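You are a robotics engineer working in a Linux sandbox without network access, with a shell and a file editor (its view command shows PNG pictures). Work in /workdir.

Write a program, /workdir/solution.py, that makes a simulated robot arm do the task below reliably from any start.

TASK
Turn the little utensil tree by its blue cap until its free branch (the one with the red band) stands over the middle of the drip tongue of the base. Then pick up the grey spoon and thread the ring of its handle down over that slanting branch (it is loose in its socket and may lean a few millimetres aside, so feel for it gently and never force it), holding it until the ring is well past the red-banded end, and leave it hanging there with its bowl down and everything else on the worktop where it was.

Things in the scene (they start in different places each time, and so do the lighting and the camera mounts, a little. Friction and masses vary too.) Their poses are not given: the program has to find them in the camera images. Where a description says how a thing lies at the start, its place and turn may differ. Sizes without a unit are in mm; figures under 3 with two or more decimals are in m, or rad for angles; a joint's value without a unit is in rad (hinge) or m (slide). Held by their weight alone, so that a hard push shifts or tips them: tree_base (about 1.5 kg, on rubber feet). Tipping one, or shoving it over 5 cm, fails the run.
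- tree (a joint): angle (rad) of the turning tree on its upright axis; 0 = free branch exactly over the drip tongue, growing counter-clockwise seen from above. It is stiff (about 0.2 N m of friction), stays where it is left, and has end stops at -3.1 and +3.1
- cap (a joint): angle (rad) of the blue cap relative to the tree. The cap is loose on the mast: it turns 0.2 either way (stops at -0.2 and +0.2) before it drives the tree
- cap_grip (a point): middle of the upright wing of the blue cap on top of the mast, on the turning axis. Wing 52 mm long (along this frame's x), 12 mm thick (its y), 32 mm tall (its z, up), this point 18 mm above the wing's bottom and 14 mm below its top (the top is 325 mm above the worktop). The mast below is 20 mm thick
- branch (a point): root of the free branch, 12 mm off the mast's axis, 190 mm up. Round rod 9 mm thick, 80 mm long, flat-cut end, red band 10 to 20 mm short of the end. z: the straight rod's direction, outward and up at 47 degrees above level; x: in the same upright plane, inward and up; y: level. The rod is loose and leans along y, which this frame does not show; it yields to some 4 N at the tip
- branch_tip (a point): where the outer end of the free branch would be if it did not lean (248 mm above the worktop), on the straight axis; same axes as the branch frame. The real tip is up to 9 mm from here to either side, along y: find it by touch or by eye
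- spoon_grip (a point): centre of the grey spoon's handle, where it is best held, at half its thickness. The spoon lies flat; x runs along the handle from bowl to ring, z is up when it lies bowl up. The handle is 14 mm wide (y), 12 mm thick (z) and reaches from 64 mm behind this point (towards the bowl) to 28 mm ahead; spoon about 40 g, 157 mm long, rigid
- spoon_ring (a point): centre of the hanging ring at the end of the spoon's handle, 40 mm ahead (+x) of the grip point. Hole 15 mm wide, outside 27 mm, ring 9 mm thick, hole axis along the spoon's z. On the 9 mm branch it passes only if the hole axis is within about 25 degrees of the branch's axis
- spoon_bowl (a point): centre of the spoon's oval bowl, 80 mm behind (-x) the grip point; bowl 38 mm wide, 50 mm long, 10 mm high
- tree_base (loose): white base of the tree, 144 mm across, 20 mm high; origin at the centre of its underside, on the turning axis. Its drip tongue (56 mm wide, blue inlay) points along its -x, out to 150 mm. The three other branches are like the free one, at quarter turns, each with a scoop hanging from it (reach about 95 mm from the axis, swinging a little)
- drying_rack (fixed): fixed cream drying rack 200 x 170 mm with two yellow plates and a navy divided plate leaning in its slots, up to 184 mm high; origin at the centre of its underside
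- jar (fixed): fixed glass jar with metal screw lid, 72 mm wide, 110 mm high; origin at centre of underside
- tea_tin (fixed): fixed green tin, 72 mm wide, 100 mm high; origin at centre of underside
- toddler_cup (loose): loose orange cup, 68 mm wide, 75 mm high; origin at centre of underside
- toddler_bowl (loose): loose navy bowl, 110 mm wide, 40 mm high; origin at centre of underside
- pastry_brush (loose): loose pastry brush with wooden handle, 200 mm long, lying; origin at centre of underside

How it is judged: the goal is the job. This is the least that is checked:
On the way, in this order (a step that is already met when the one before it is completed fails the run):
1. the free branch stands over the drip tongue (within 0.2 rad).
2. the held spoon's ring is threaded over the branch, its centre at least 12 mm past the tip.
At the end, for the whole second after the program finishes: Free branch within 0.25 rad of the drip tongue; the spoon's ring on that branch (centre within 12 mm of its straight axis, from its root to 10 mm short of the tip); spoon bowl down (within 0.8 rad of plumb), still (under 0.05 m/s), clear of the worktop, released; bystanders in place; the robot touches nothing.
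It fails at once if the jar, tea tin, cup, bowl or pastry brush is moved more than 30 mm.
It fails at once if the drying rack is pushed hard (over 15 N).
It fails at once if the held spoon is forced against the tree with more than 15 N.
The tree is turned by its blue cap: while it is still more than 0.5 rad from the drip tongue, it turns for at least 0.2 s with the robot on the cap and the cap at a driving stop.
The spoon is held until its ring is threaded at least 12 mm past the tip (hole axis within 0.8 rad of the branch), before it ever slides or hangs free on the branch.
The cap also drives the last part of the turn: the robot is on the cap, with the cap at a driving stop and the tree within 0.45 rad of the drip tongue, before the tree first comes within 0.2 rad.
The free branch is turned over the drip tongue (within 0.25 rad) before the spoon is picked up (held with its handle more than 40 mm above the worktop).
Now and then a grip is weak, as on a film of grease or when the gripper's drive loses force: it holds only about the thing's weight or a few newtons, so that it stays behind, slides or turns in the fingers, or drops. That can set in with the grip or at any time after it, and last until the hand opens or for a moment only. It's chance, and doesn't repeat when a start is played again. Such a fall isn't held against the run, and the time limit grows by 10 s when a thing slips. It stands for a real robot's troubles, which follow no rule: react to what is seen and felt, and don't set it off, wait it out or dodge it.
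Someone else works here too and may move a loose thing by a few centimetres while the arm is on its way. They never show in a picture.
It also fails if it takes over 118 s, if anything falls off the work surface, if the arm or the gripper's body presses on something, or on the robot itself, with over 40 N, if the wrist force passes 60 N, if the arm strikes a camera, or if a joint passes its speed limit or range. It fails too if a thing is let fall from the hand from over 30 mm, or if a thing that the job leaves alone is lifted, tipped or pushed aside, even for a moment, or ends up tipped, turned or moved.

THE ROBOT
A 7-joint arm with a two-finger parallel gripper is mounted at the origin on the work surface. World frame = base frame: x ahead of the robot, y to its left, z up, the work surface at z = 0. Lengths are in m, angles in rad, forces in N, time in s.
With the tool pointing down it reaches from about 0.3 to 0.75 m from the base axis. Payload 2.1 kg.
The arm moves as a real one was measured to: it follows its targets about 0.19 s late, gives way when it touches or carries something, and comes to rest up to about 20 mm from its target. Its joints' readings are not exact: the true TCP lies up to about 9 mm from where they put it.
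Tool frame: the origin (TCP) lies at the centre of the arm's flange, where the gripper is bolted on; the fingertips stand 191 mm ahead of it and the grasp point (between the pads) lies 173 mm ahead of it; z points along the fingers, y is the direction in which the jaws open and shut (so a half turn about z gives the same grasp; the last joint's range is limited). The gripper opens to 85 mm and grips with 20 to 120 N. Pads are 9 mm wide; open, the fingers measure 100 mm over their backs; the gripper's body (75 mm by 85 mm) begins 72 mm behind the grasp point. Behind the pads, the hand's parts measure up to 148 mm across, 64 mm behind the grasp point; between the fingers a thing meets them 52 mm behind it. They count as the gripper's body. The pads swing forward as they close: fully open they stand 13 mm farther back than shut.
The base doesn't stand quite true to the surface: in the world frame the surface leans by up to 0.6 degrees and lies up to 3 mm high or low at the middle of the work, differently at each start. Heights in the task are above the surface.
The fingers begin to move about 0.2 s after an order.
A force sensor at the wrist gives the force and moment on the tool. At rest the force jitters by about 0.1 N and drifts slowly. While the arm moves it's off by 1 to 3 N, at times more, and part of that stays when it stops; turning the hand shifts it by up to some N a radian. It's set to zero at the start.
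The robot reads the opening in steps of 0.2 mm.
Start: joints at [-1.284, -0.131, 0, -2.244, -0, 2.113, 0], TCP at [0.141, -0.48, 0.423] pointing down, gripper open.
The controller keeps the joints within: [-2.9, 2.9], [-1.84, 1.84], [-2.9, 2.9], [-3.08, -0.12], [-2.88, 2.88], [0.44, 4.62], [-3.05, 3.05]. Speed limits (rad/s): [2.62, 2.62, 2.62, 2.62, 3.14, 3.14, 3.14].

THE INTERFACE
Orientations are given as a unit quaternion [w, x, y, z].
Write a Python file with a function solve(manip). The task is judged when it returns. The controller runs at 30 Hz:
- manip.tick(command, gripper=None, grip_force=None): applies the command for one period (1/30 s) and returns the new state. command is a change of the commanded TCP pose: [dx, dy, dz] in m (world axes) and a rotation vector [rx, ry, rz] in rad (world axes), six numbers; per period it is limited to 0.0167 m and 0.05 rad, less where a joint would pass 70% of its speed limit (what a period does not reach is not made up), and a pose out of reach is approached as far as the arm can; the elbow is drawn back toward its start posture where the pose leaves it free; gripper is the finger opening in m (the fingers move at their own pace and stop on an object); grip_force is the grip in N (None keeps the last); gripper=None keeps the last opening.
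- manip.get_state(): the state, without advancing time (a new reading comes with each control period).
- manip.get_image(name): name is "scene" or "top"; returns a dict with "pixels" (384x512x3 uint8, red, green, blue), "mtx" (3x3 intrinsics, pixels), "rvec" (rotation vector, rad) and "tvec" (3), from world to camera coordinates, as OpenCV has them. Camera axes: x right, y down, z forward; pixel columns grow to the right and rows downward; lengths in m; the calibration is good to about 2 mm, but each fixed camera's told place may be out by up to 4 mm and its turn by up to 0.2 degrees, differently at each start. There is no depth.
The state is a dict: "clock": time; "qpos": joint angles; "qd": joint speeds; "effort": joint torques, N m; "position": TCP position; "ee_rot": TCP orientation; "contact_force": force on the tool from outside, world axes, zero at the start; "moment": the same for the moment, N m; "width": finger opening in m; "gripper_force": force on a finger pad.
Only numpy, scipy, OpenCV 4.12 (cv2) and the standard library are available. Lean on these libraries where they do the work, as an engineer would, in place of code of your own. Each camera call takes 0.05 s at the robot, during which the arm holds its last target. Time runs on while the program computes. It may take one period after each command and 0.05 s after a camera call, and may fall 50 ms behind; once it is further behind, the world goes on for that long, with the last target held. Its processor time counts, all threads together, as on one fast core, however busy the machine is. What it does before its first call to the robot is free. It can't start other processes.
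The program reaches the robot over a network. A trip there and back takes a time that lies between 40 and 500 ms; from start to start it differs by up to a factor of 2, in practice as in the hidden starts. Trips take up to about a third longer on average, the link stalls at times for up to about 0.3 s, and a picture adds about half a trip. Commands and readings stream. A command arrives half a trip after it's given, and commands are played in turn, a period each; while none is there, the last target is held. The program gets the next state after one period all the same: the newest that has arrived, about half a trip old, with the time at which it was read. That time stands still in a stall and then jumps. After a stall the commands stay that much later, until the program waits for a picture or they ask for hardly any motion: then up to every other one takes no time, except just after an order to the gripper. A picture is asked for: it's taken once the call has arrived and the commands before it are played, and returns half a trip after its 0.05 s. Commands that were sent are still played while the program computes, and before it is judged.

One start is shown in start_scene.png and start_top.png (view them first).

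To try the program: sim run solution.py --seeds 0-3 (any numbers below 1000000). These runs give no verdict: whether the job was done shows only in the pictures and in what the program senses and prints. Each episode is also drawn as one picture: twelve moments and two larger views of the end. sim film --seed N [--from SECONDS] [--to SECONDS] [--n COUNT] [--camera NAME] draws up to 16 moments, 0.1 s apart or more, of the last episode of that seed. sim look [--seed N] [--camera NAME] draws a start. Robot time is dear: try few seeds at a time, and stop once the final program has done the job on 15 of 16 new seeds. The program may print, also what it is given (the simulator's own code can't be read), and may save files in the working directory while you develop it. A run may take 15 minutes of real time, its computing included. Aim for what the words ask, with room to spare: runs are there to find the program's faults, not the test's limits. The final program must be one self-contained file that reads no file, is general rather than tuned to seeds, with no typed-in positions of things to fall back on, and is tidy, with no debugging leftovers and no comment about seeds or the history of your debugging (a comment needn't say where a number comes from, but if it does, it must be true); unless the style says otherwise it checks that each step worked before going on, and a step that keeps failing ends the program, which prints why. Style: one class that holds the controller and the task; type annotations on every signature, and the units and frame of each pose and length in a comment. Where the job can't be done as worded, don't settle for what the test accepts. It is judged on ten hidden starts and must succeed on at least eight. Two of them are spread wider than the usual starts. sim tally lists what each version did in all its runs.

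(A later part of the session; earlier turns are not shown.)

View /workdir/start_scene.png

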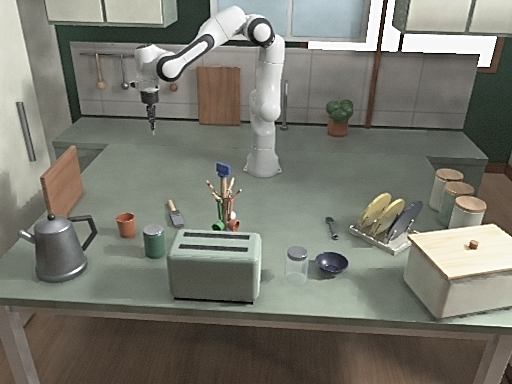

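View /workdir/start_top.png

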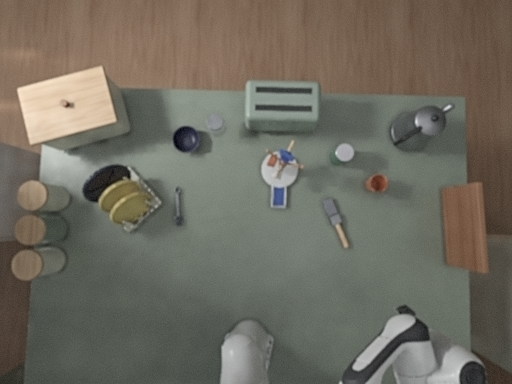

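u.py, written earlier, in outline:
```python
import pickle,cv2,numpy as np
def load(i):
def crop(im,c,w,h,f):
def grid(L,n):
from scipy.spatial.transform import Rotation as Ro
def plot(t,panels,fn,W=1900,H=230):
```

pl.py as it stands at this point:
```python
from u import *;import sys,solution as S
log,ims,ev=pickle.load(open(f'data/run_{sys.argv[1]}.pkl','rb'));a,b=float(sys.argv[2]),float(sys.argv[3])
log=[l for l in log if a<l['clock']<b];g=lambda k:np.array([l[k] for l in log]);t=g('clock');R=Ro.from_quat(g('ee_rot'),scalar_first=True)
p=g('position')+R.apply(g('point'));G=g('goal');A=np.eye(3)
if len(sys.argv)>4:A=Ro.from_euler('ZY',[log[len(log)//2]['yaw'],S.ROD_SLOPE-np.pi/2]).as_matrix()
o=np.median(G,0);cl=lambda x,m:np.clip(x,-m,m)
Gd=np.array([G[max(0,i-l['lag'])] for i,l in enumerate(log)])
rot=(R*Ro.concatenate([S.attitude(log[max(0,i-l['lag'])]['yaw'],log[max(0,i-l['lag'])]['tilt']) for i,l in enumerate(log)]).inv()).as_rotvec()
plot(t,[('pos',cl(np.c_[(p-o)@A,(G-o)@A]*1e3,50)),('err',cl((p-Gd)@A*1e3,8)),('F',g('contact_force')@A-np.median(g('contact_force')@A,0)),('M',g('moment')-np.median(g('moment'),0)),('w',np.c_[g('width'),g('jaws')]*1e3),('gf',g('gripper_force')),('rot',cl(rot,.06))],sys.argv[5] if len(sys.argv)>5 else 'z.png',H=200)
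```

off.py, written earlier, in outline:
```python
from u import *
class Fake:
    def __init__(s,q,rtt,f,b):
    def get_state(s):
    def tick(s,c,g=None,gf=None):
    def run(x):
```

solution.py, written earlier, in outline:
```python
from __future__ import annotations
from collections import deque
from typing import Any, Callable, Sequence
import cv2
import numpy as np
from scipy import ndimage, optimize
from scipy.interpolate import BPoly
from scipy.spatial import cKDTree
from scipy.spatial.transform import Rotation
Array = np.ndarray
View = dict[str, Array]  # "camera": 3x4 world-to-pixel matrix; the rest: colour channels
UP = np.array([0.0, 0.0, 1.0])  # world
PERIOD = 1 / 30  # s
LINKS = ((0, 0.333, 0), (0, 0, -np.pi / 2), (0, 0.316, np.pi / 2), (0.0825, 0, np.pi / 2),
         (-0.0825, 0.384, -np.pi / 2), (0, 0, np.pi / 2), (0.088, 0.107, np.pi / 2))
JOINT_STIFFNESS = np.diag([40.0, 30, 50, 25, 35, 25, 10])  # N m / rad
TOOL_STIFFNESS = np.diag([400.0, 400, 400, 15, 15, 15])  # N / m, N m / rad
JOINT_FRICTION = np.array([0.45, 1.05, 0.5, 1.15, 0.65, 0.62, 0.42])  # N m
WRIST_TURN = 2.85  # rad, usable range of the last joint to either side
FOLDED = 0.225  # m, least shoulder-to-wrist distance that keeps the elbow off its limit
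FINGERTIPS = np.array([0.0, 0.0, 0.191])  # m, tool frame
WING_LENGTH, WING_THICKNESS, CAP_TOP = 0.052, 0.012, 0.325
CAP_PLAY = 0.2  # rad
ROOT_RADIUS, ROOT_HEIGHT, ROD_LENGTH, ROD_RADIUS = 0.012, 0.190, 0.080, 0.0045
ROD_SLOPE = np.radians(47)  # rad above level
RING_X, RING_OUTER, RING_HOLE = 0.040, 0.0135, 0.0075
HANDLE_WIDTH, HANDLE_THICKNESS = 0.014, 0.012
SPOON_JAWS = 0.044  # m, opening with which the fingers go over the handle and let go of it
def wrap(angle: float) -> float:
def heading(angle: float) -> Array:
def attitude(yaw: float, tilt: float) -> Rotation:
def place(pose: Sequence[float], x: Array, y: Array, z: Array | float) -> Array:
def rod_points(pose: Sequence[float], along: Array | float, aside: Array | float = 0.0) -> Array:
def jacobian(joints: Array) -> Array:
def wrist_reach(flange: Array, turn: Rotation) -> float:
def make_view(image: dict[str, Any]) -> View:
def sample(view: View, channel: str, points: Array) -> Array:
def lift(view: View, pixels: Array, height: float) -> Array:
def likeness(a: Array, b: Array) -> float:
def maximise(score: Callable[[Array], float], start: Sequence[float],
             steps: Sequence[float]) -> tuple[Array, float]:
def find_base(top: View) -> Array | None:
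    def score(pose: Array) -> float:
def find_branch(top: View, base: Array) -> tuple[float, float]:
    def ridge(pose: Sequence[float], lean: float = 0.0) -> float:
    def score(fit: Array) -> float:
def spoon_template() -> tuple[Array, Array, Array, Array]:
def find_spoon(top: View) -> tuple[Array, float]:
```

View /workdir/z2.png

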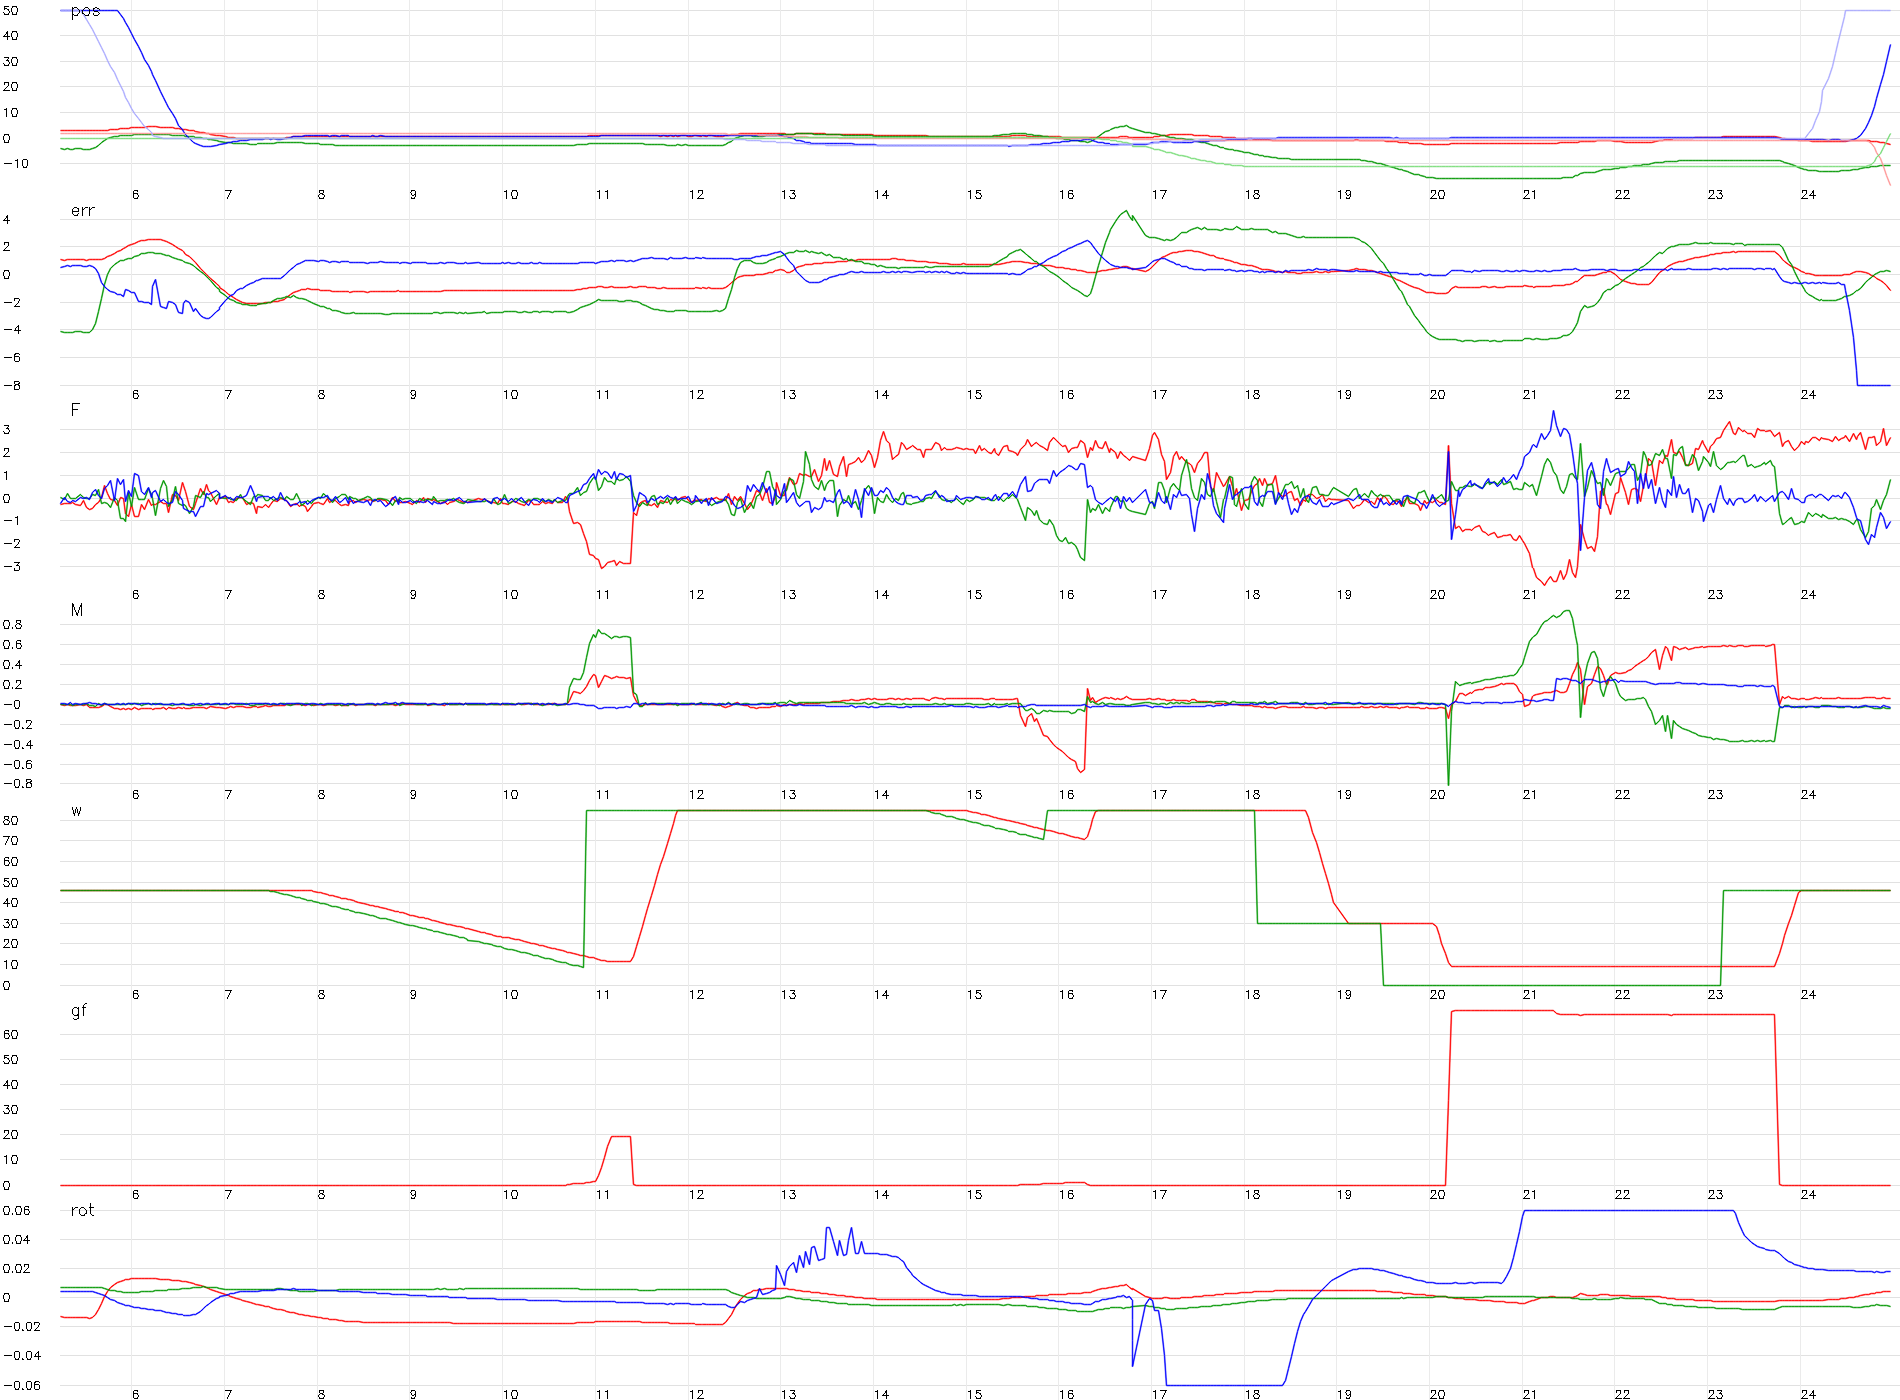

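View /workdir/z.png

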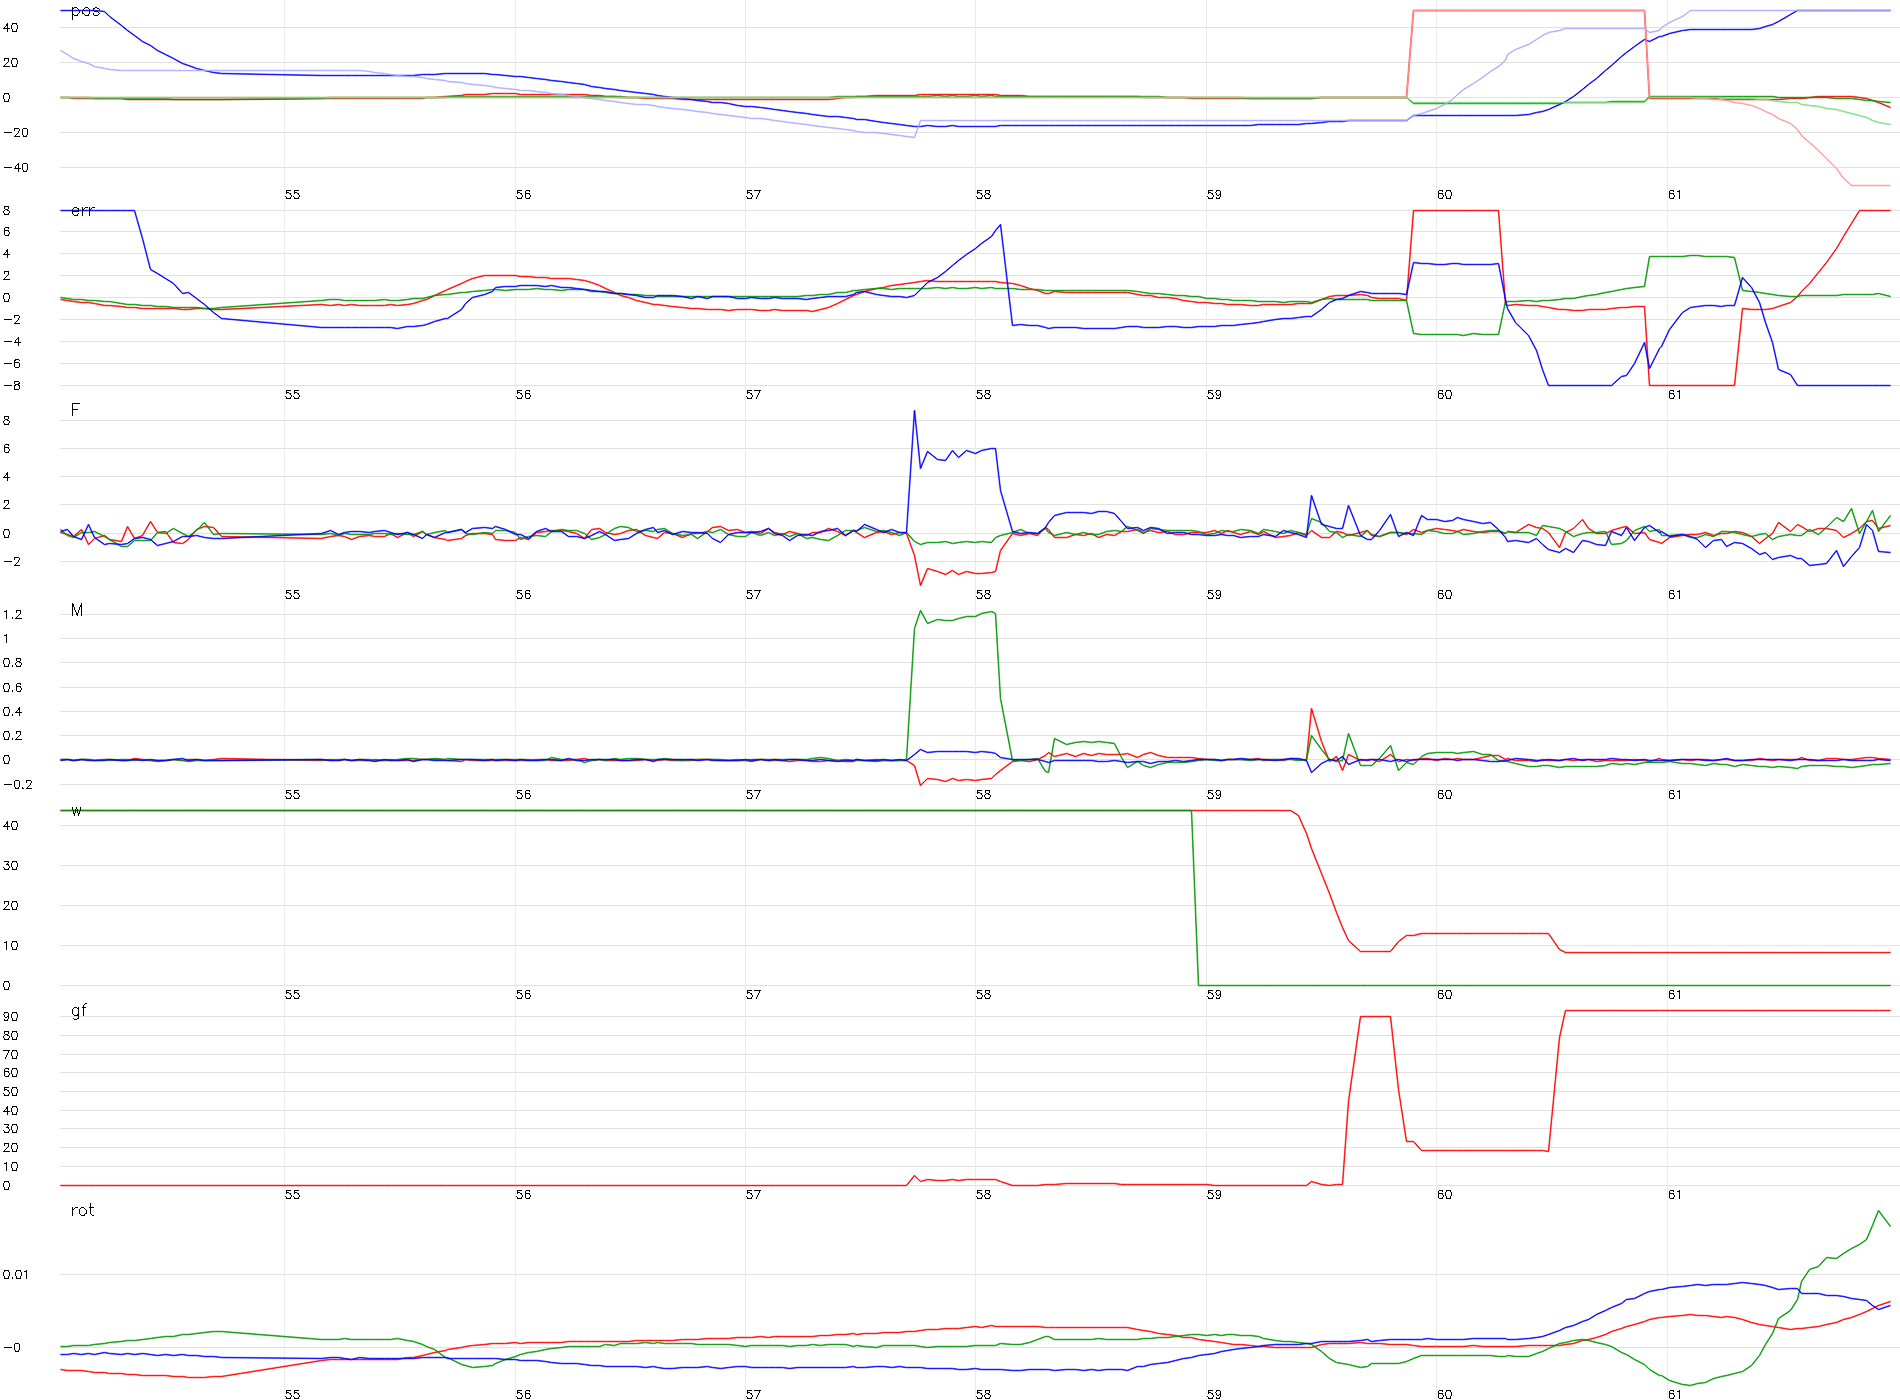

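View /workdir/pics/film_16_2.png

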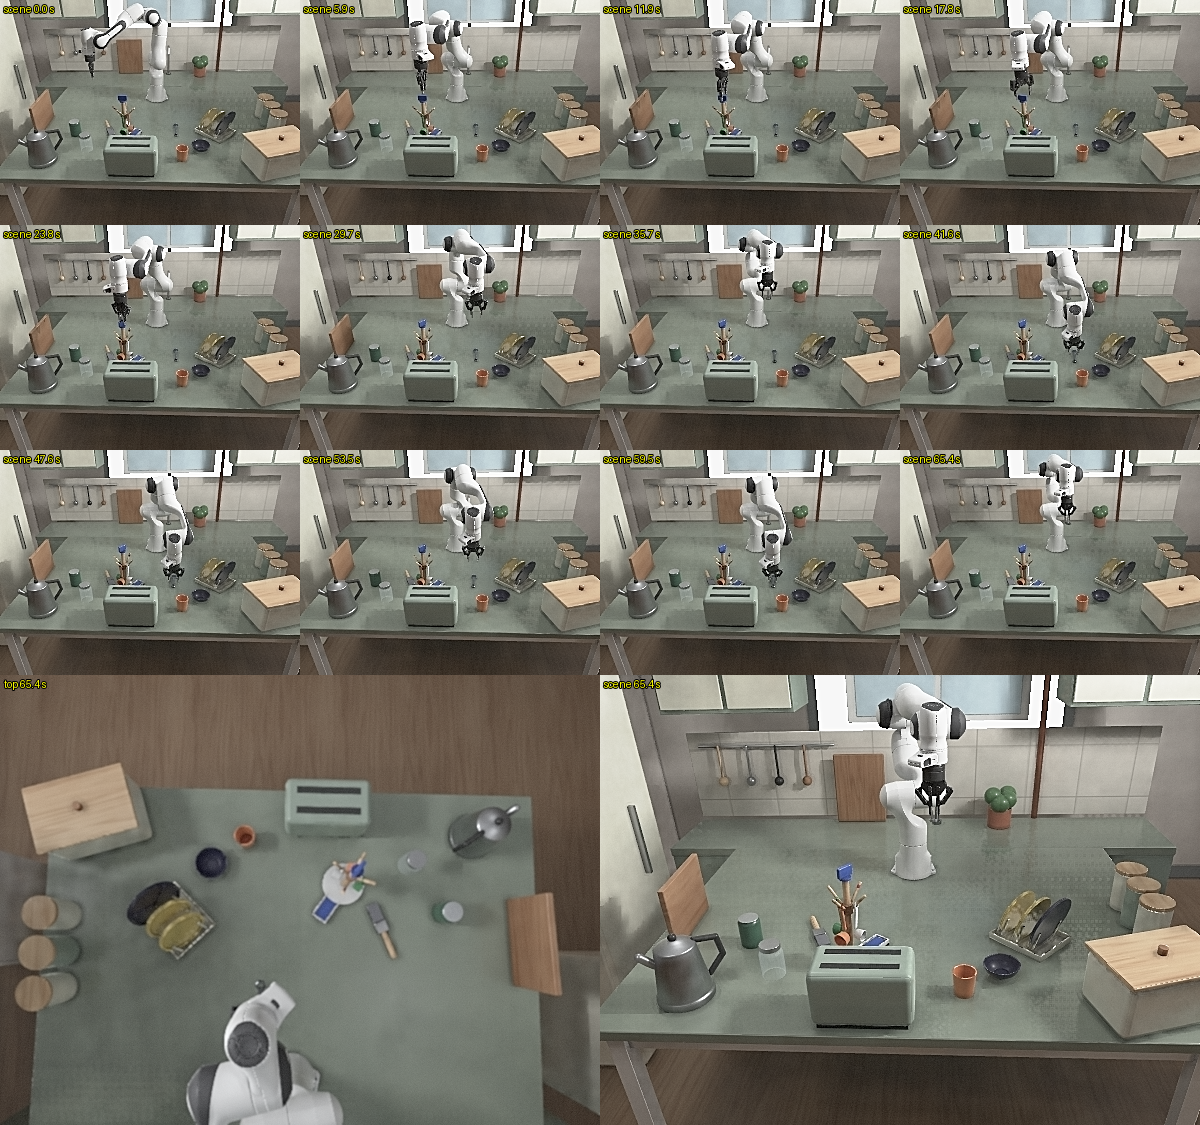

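```bash
cd /workdir; python3 -c "
from u import *;import solution as S
L=[]
for i in range(12):
    o=load(i);v=S.make_view(o['top']);b=S.find_base(v)
    for n in('scene','top'):
        P=S.make_view(o[n])['camera']@np.r_[b[:2],.305,1];L.append(crop(o[n]['avg'],P[:2]/P[2],32,32,10))
cv2.imwrite('z.png',grid(L,6))"; python3 pl.py 8467 8 25; cp z.png z3.png;  python3 -c "
from u import *;import solution as S
L=[]
for i in range(12):
    o=load(i);v=S.make_view(o['top']);b=S.find_base(v)
    for n in('scene','top'):
        P=S.make_view(o[n])['camera']@np.r_[b[:2],.305,1];L.append(crop(o[n]['avg'],P[:2]/P[2],32,32,10))
cv2.imwrite('z.png',grid(L,6))"
```

View /workdir/z.png

View /workdir/z3.png

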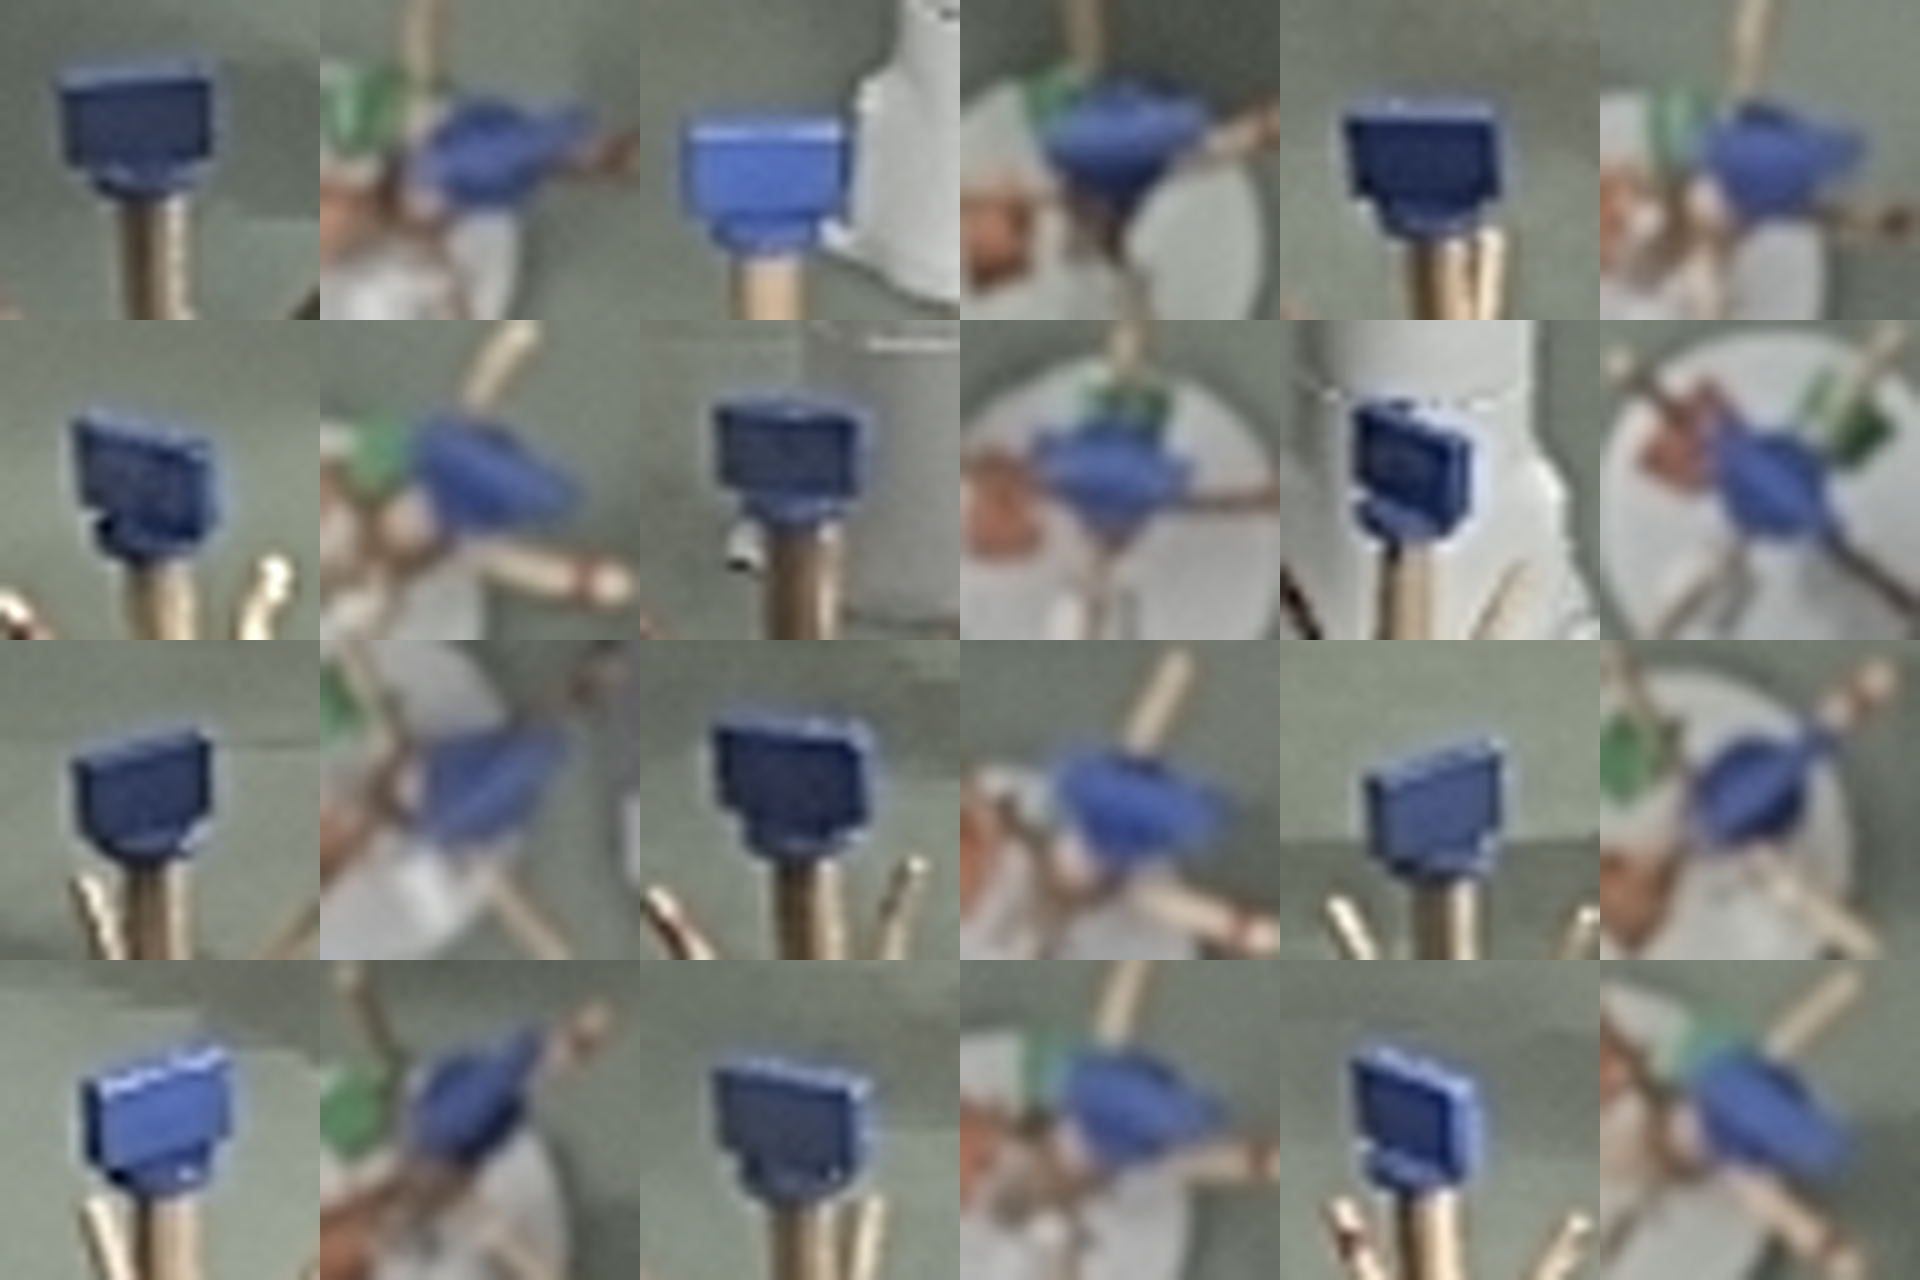

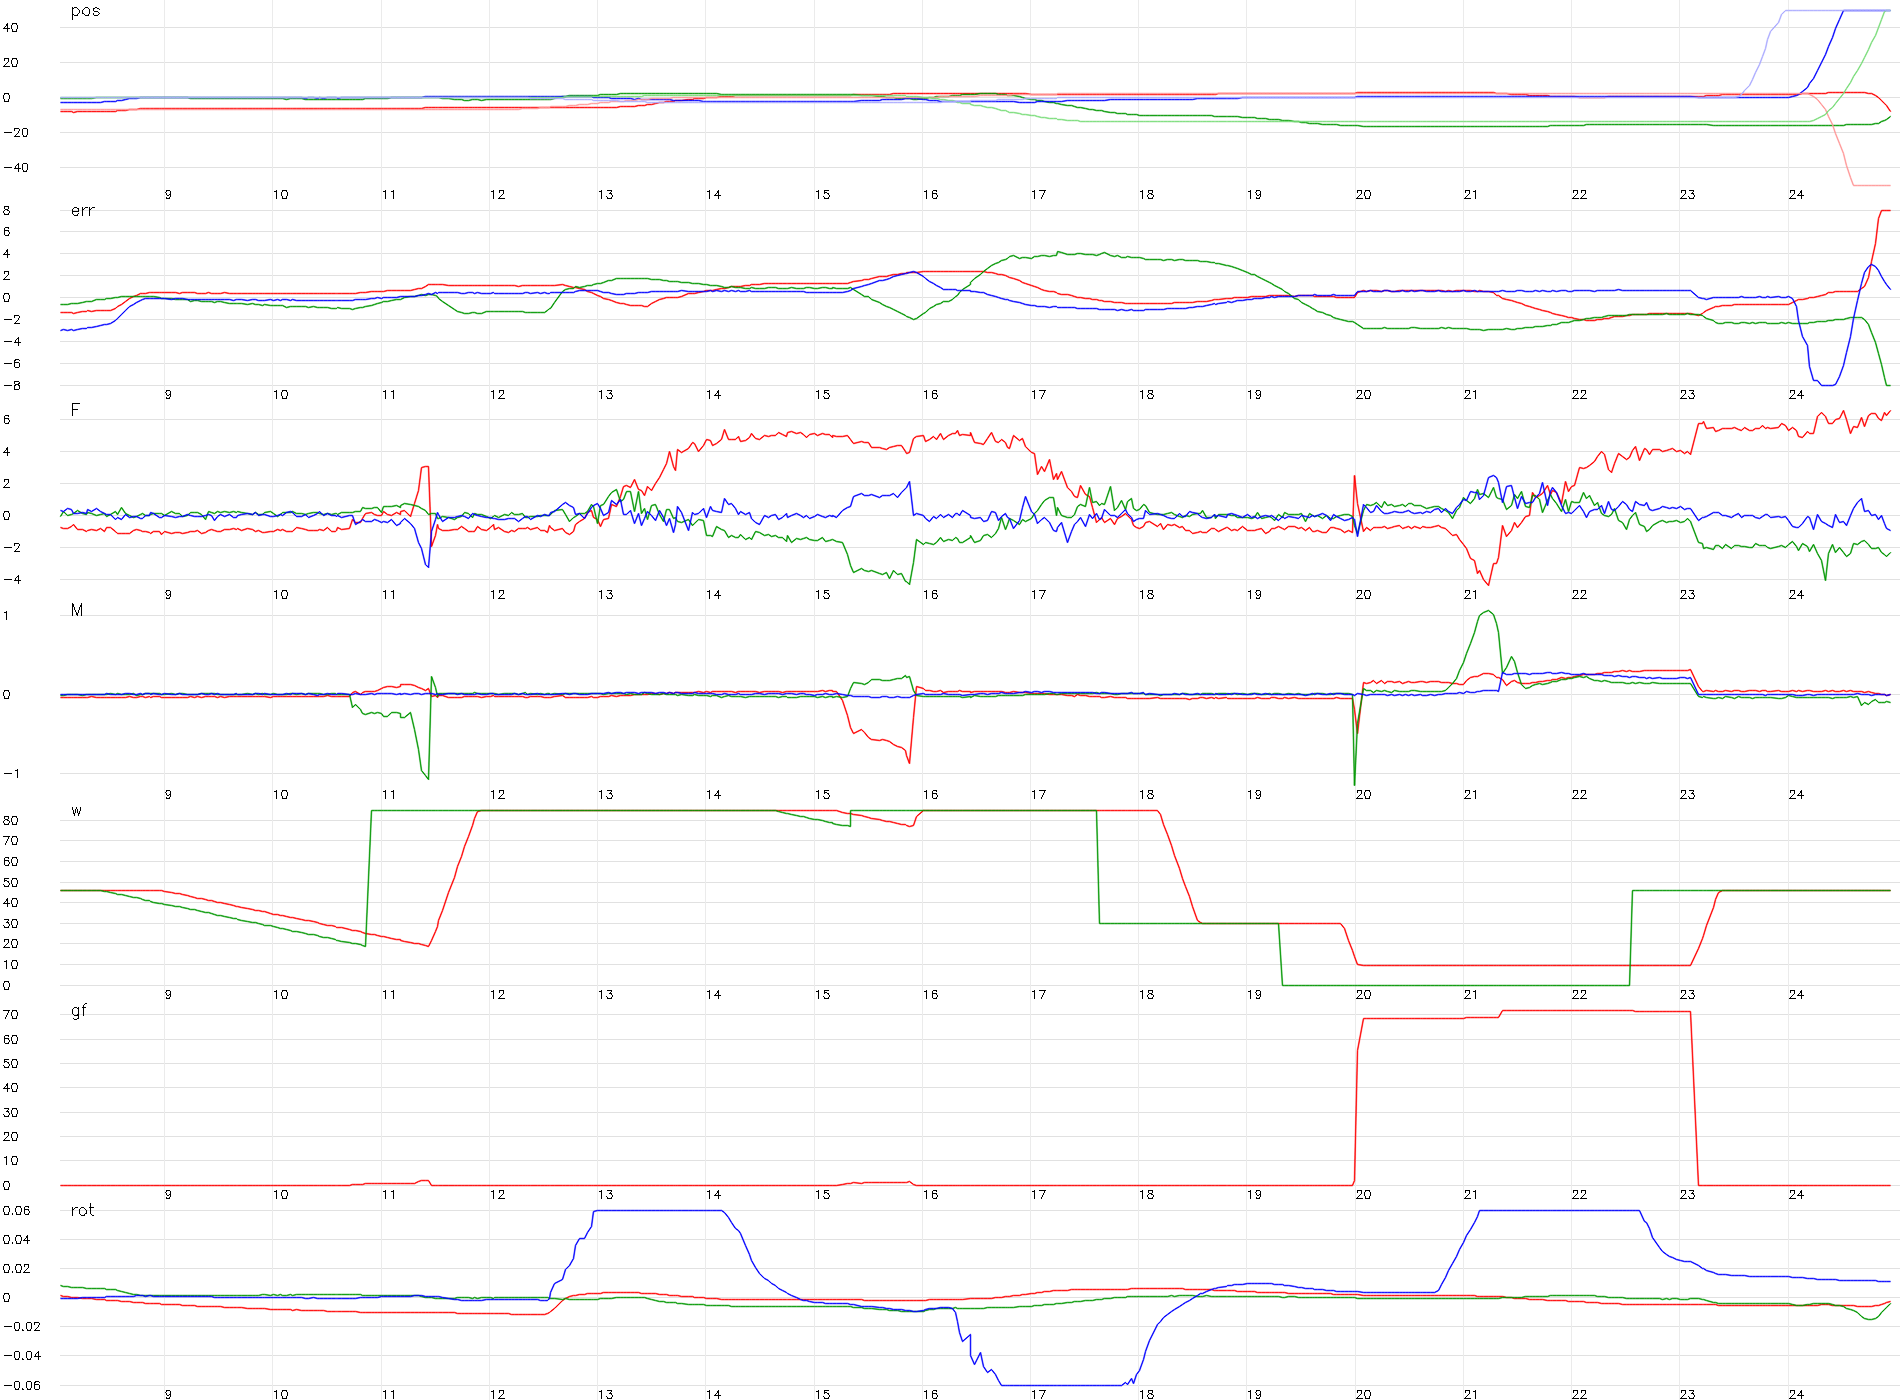

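```bash
cd /workdir; cat > off3.py <<'E'
from off import *
import solution as S,sys
from multiprocessing import Pool
class C(S.SpoonHanger):
    mode='base';ki=1.2;eps=.001;ff=1.;kr=.5
    def __init__(s,m):
        super().__init__(m);s.log=[];s.qm=np.array(s.state['qpos']);s.qt=s.qm.copy();s.v=np.zeros(7)
    def step(self,correct=True):
        PERIOD=1/30;Rotation=Ro
        turn=S.attitude(self.yaw,self.tilt);due_flange,due_turn=self.recent[0];self.recent.append((self.goal-turn.apply(self.point),turn))
        due=due_flange+due_turn.apply(self.point);self.log.append(self.position()-due)
        if correct:
            error=np.r_[due-self.position(),self.kr*(due_turn*self.turn().inv()).as_rotvec()]
            travel=np.linalg.norm(self.goal-due)+.2*(turn*due_turn.inv()).magnitude()
            self.trim+=self.ki*PERIOD*error/(1+(travel/.02)**2)
        turn=Rotation.from_rotvec(self.trim[3:])*turn;flange=self.goal+self.trim[:3]-turn.apply(self.point)
        twist=np.r_[flange-self.wanted[0],(turn*self.wanted[1].inv()).as_rotvec()];self.wanted=(flange,turn)
        if self.mode=='base':
            jac=S.jacobian(self.state['qpos']);dq=np.linalg.pinv(jac)@twist
        else:
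            jac=S.jacobian(self.qm);Jp=np.linalg.pinv(jac);dq=Jp@twist+(np.eye(7)-Jp@jac)@(W*(H-self.qm))/60
            self.qm=self.qm+dq+.01*Jp@jac@(self.state['qpos']-self.qm)*(np.linalg.norm(twist)<1e-3)
        if self.mode=='play':
            n=np.linalg.svd(jac)[2][-1]
            if not hasattr(self,'n'):self.n=n;self.al=0.
            n=n*np.sign(n@self.n);self.n=n
            from scipy.optimize import brentq
            F=self.ff*S.JOINT_FRICTION;kn=1/(n@np.linalg.solve(KQ,n))
            # null lag al: force balance along n
            w=np.linalg.solve(KQ+jac.T@KX@jac,n)
            g=lambda d:(self.al+d)-w@(F*np.clip(self.sliding+(dq-d*n)/self.eps,-1,1))
            d=brentq(g,-.3,.3);self.al+=d;dq=dq-d*n
        self.sliding=np.clip(self.sliding+dq/self.eps,-1,1)
        lead=jac@np.linalg.solve(KQ+jac.T@KX@jac,self.ff*S.JOINT_FRICTION*self.sliding)
        command=np.r_[flange+lead[:3]-self.sent[0],(Rotation.from_rotvec(lead[3:])*turn*self.sent[1].inv()).as_rotvec()]
        command/=max(1.,np.linalg.norm(command[:3])/.016,np.linalg.norm(command[3:])/.048)
        self.sent=(self.sent[0]+command[:3],Rotation.from_rotvec(command[3:])*self.sent[1]);self.state=self.manip.tick(command)
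def run(a):
    kw,seed=a;r=np.random.default_rng(seed);m=Fake(H,r.uniform(.17,.3),np.array([.5,1.16,.5,1.2,.7,.65,.45])*r.uniform(.8,1.25,7),B0*r.uniform(.3,1.2,7));c=C(m);c.__dict__.update(kw)
    p=np.array([r.uniform(.52,.67),r.uniform(-.25,0),.304]);y=r.uniform(-2,1);E=[]
    def st(t=1.):c.wait(.45+t);E.append(np.linalg.norm(c.log[-1][:2]))
    c.move(p+[0,0,.055],.25,y,0);c.wait(1.2);c.move(p,.05);st(3)
    c.move(p+[.004,0,0],.03,y+1.57);st(1.5);c.move(p+[.004,-.009,0],.03,y);st(1.5);n=len(c.log);c.move(c.goal,.03,y-1.8,correct=False);c.wait(.5,False);E.append(np.linalg.norm(c.log[n:],axis=1).max())
    c.move(np.array([.52,.2,.05]),.25,0,-.26);c.wait(3);c.steer(np.array([.055,0,.174]));A=Ro.from_euler('ZY',[-.2,S.ROD_SLOPE-np.pi/2]).as_matrix();tip=p+[-.067,0,-.056]
    at=lambda *x:tip+A@np.array(x)/1e3
    c.move(at(-30,0,20),.16,-.2,.49);c.wait(1);c.move(at(-29,0,-13),.03);c.wait(.8);c.move(at(-17,0,-13),.007);c.move(at(0,25,-13),.035,via=[at(-26,25,-13)]*2);c.wait(.8);c.move(at(0,17,-13),.006);c.move(at(0,22,14),.04);c.move(at(0,0,14),.03);c.wait(1.5)
    n=len(c.log);c.move(at(0,0,-26),.011);e=np.array(c.log[n:])@A;E.append(np.linalg.norm(e[20:70,:2],axis=1).max())
    return E,np.array(c.log)
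if __name__=='__main__':
  L=[]
  with Pool(4) as P:
    for kw in eval(sys.argv[1]):
        R=P.map(run,[(kw,s) for s in range(12)]);E=np.array([r[0] for r in R])*1e3;print(kw,E.mean(0).round(1),E.max(0).round(1),flush=True);L.append((str(kw),np.clip(R[0][1]*1e3,-8,8)))
  plot(np.arange(len(L[0][1]))/30,L,'z.png',H=170)
E
export OMP_NUM_THREADS=1; time python3 off3.py "[dict(mode='base'),dict(mode='null'),dict(mode='play'),dict(mode='play',kr=0),dict(mode='play',eps=.0004),dict(mode='play',eps=.002),dict(mode='play',ki=.8),dict(mode='play',ki=1.6)]"
```

```text
{'mode': 'base'} [1.  1.3 1.  1.5 2. ] [2.  3.1 1.9 3.2 2.8]
{'mode': 'null'} [0.3 1.4 0.7 1.2 1.9] [0.8 3.  1.5 1.9 2.4]
{'mode': 'play'} [0.3 1.2 0.5 1.  1.4] [0.8 2.7 1.5 1.7 2.3]
{'mode': 'play', 'kr': 0} [0.3 0.7 0.4 0.9 1.4] [0.8 1.3 0.8 1.5 2.4]
{'mode': 'play', 'eps': 0.0004} [0.3 0.8 0.4 0.9 1.4] [0.8 1.5 0.8 1.6 2.4]
{'mode': 'play', 'eps': 0.002} [0.3 1.  0.6 0.9 1.6] [0.7 2.9 1.7 1.7 3. ]
{'mode': 'play', 'ki': 0.8} [0.1 0.7 0.4 0.8 1.5] [0.4 1.3 1.1 1.2 2.7]
{'mode': 'play', 'ki': 1.6} [0.5 1.1 0.6 1.2 1.4] [1.  1.9 1.5 2.3 1.9]

real	0m45.926s
user	2m57.670s
sys	0m0.191s
```

```bash
cd /workdir; cat > a6.py <<'E'
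from u import *;import solution as S,sys
np.set_printoptions(precision=3,suppress=True,linewidth=200)
log,ims,ev=pickle.load(open('data/run_8467.pkl','rb'))
for l in log:
    if l['gripper_force']>30 and l['clock']<62:
        x=Ro.from_quat(l['ee_rot'],scalar_first=True).apply([1,0,0])
        if abs(l['qd'][6])>.05 and int(l['clock']*30)%2==0:print(l['clock'],round(np.arctan2(x[1],x[0]),3),l['moment'],l['width'])
L=[]
for k in('8467','972474'):
  log,ims,ev=pickle.load(open(f'data/run_{k}.pkl','rb'))
  for n,im,s,_ in [i for i in ims if i[0]=='top'][1:5]:
    v=S.make_view(im);b=S.find_base(v);P=v['camera']@np.r_[b[:2],.1,1];L.append(crop(im['pixels'],P[:2]/P[2]+[0,6],68,76,7))
cv2.imwrite('z.png',grid(L,4))
E
python3 a6.py
```

View /workdir/z.png

```text
20.8333 1.72 [0.156 0.138 0.113] 0.009362
20.8667 1.715 [0.148 0.174 0.11 ] 0.009362
21.0 1.674 [0.131 0.493 0.114] 0.009362
21.0333 1.658 [0.179 0.605 0.132] 0.009362
21.0667 1.64 [0.22  0.73  0.126] 0.009362
21.15 1.587 [0.241 1.083 0.133] 0.009362
21.2333 1.521 [0.265 1.152 0.149] 0.009362
21.275 1.485 [0.258 1.09  0.144] 0.009362
21.3583 1.406 [0.197 0.349 0.372] 0.009362
21.4 1.366 [0.119 0.42  0.352] 0.009362
21.475 1.288 [0.178 0.503 0.361] 0.009362
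21.6083 1.134 [0.142 0.174 0.354] 0.009362
21.6667 1.064 [0.16  0.215 0.366] 0.009362
21.8083 0.888 [0.184 0.231 0.37 ] 0.009362
21.825 0.867 [0.191 0.248 0.365] 0.009362
21.9417 0.722 [0.209 0.276 0.362] 0.009362
22.0 0.651 [0.22  0.289 0.354] 0.009362
22.025 0.621 [0.231 0.292 0.353] 0.009362
22.075 0.562 [0.239 0.306 0.35 ] 0.009362
22.2083 0.414 [0.255 0.259 0.349] 0.009362
22.275 0.347 [0.272 0.252 0.345] 0.009362
22.3417 0.285 [0.285 0.25  0.338] 0.009362
22.4 0.236 [0.292 0.238 0.326] 0.009362
22.4333 0.21 [0.291 0.239 0.336] 0.009362
22.4667 0.186 [0.3   0.238 0.326] 0.009362
22.625 0.098 [0.294 0.229 0.311] 0.009362
22.675 0.081 [0.31  0.226 0.314] 0.009362
22.6917 0.076 [0.304 0.221 0.304] 0.009362
22.75 0.065 [0.308 0.229 0.299] 0.009362
22.8083 0.058 [0.302 0.22  0.306] 0.009362
22.875 0.053 [0.301 0.224 0.303] 0.009362
34.7417 0.331 [0.109 0.125 0.122] 0.009513
34.8083 0.315 [0.154 0.076 0.119] 0.009513
34.8833 0.272 [ 0.116 -0.021  0.25 ] 0.009513
35.0167 0.153 [-0.14  -0.162  0.318] 0.009513
35.0833 0.095 [-0.298 -0.175  0.314] 0.009513
35.1417 0.06 [-0.312 -0.194  0.305] 0.009513
35.2 0.038 [-0.259 -0.227  0.295] 0.009513
35.2833 0.022 [-0.235 -0.221  0.297] 0.009513
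35.3417 0.016 [-0.204 -0.219  0.288] 0.009513
47.4 0.089 [-0.02   0.179  0.084] 0.009513
47.4333 0.104 [-0.003  0.179  0.083] 0.009513
47.4667 0.125 [0.018 0.2   0.091] 0.009513
47.4917 0.143 [0.027 0.225 0.094] 0.009513
47.625 0.267 [0.051 0.297 0.103] 0.009513
47.6667 0.307 [0.062 0.31  0.101] 0.009513
47.8333 0.405 [0.056 0.327 0.111] 0.009513
47.8667 0.413 [0.026 0.329 0.111] 0.009513
48.0 0.429 [0.031 0.332 0.095] 0.009513
60.0083 0.115 [0.049 0.182 0.08 ] 0.009815
60.075 0.161 [-0.009  0.275 -0.041] 0.009815
60.2 0.274 [ 0.057  0.292 -0.12 ] 0.009664
60.275 0.339 [ 0.056  0.308 -0.109] 0.009664
60.3417 0.38 [ 0.089  0.296 -0.093] 0.009664
60.4083 0.403 [ 0.022  0.314 -0.091] 0.009664
60.4917 0.418 [ 0.002  0.317 -0.088] 0.009664
60.5417 0.423 [-0.007  0.315 -0.092] 0.009664
```

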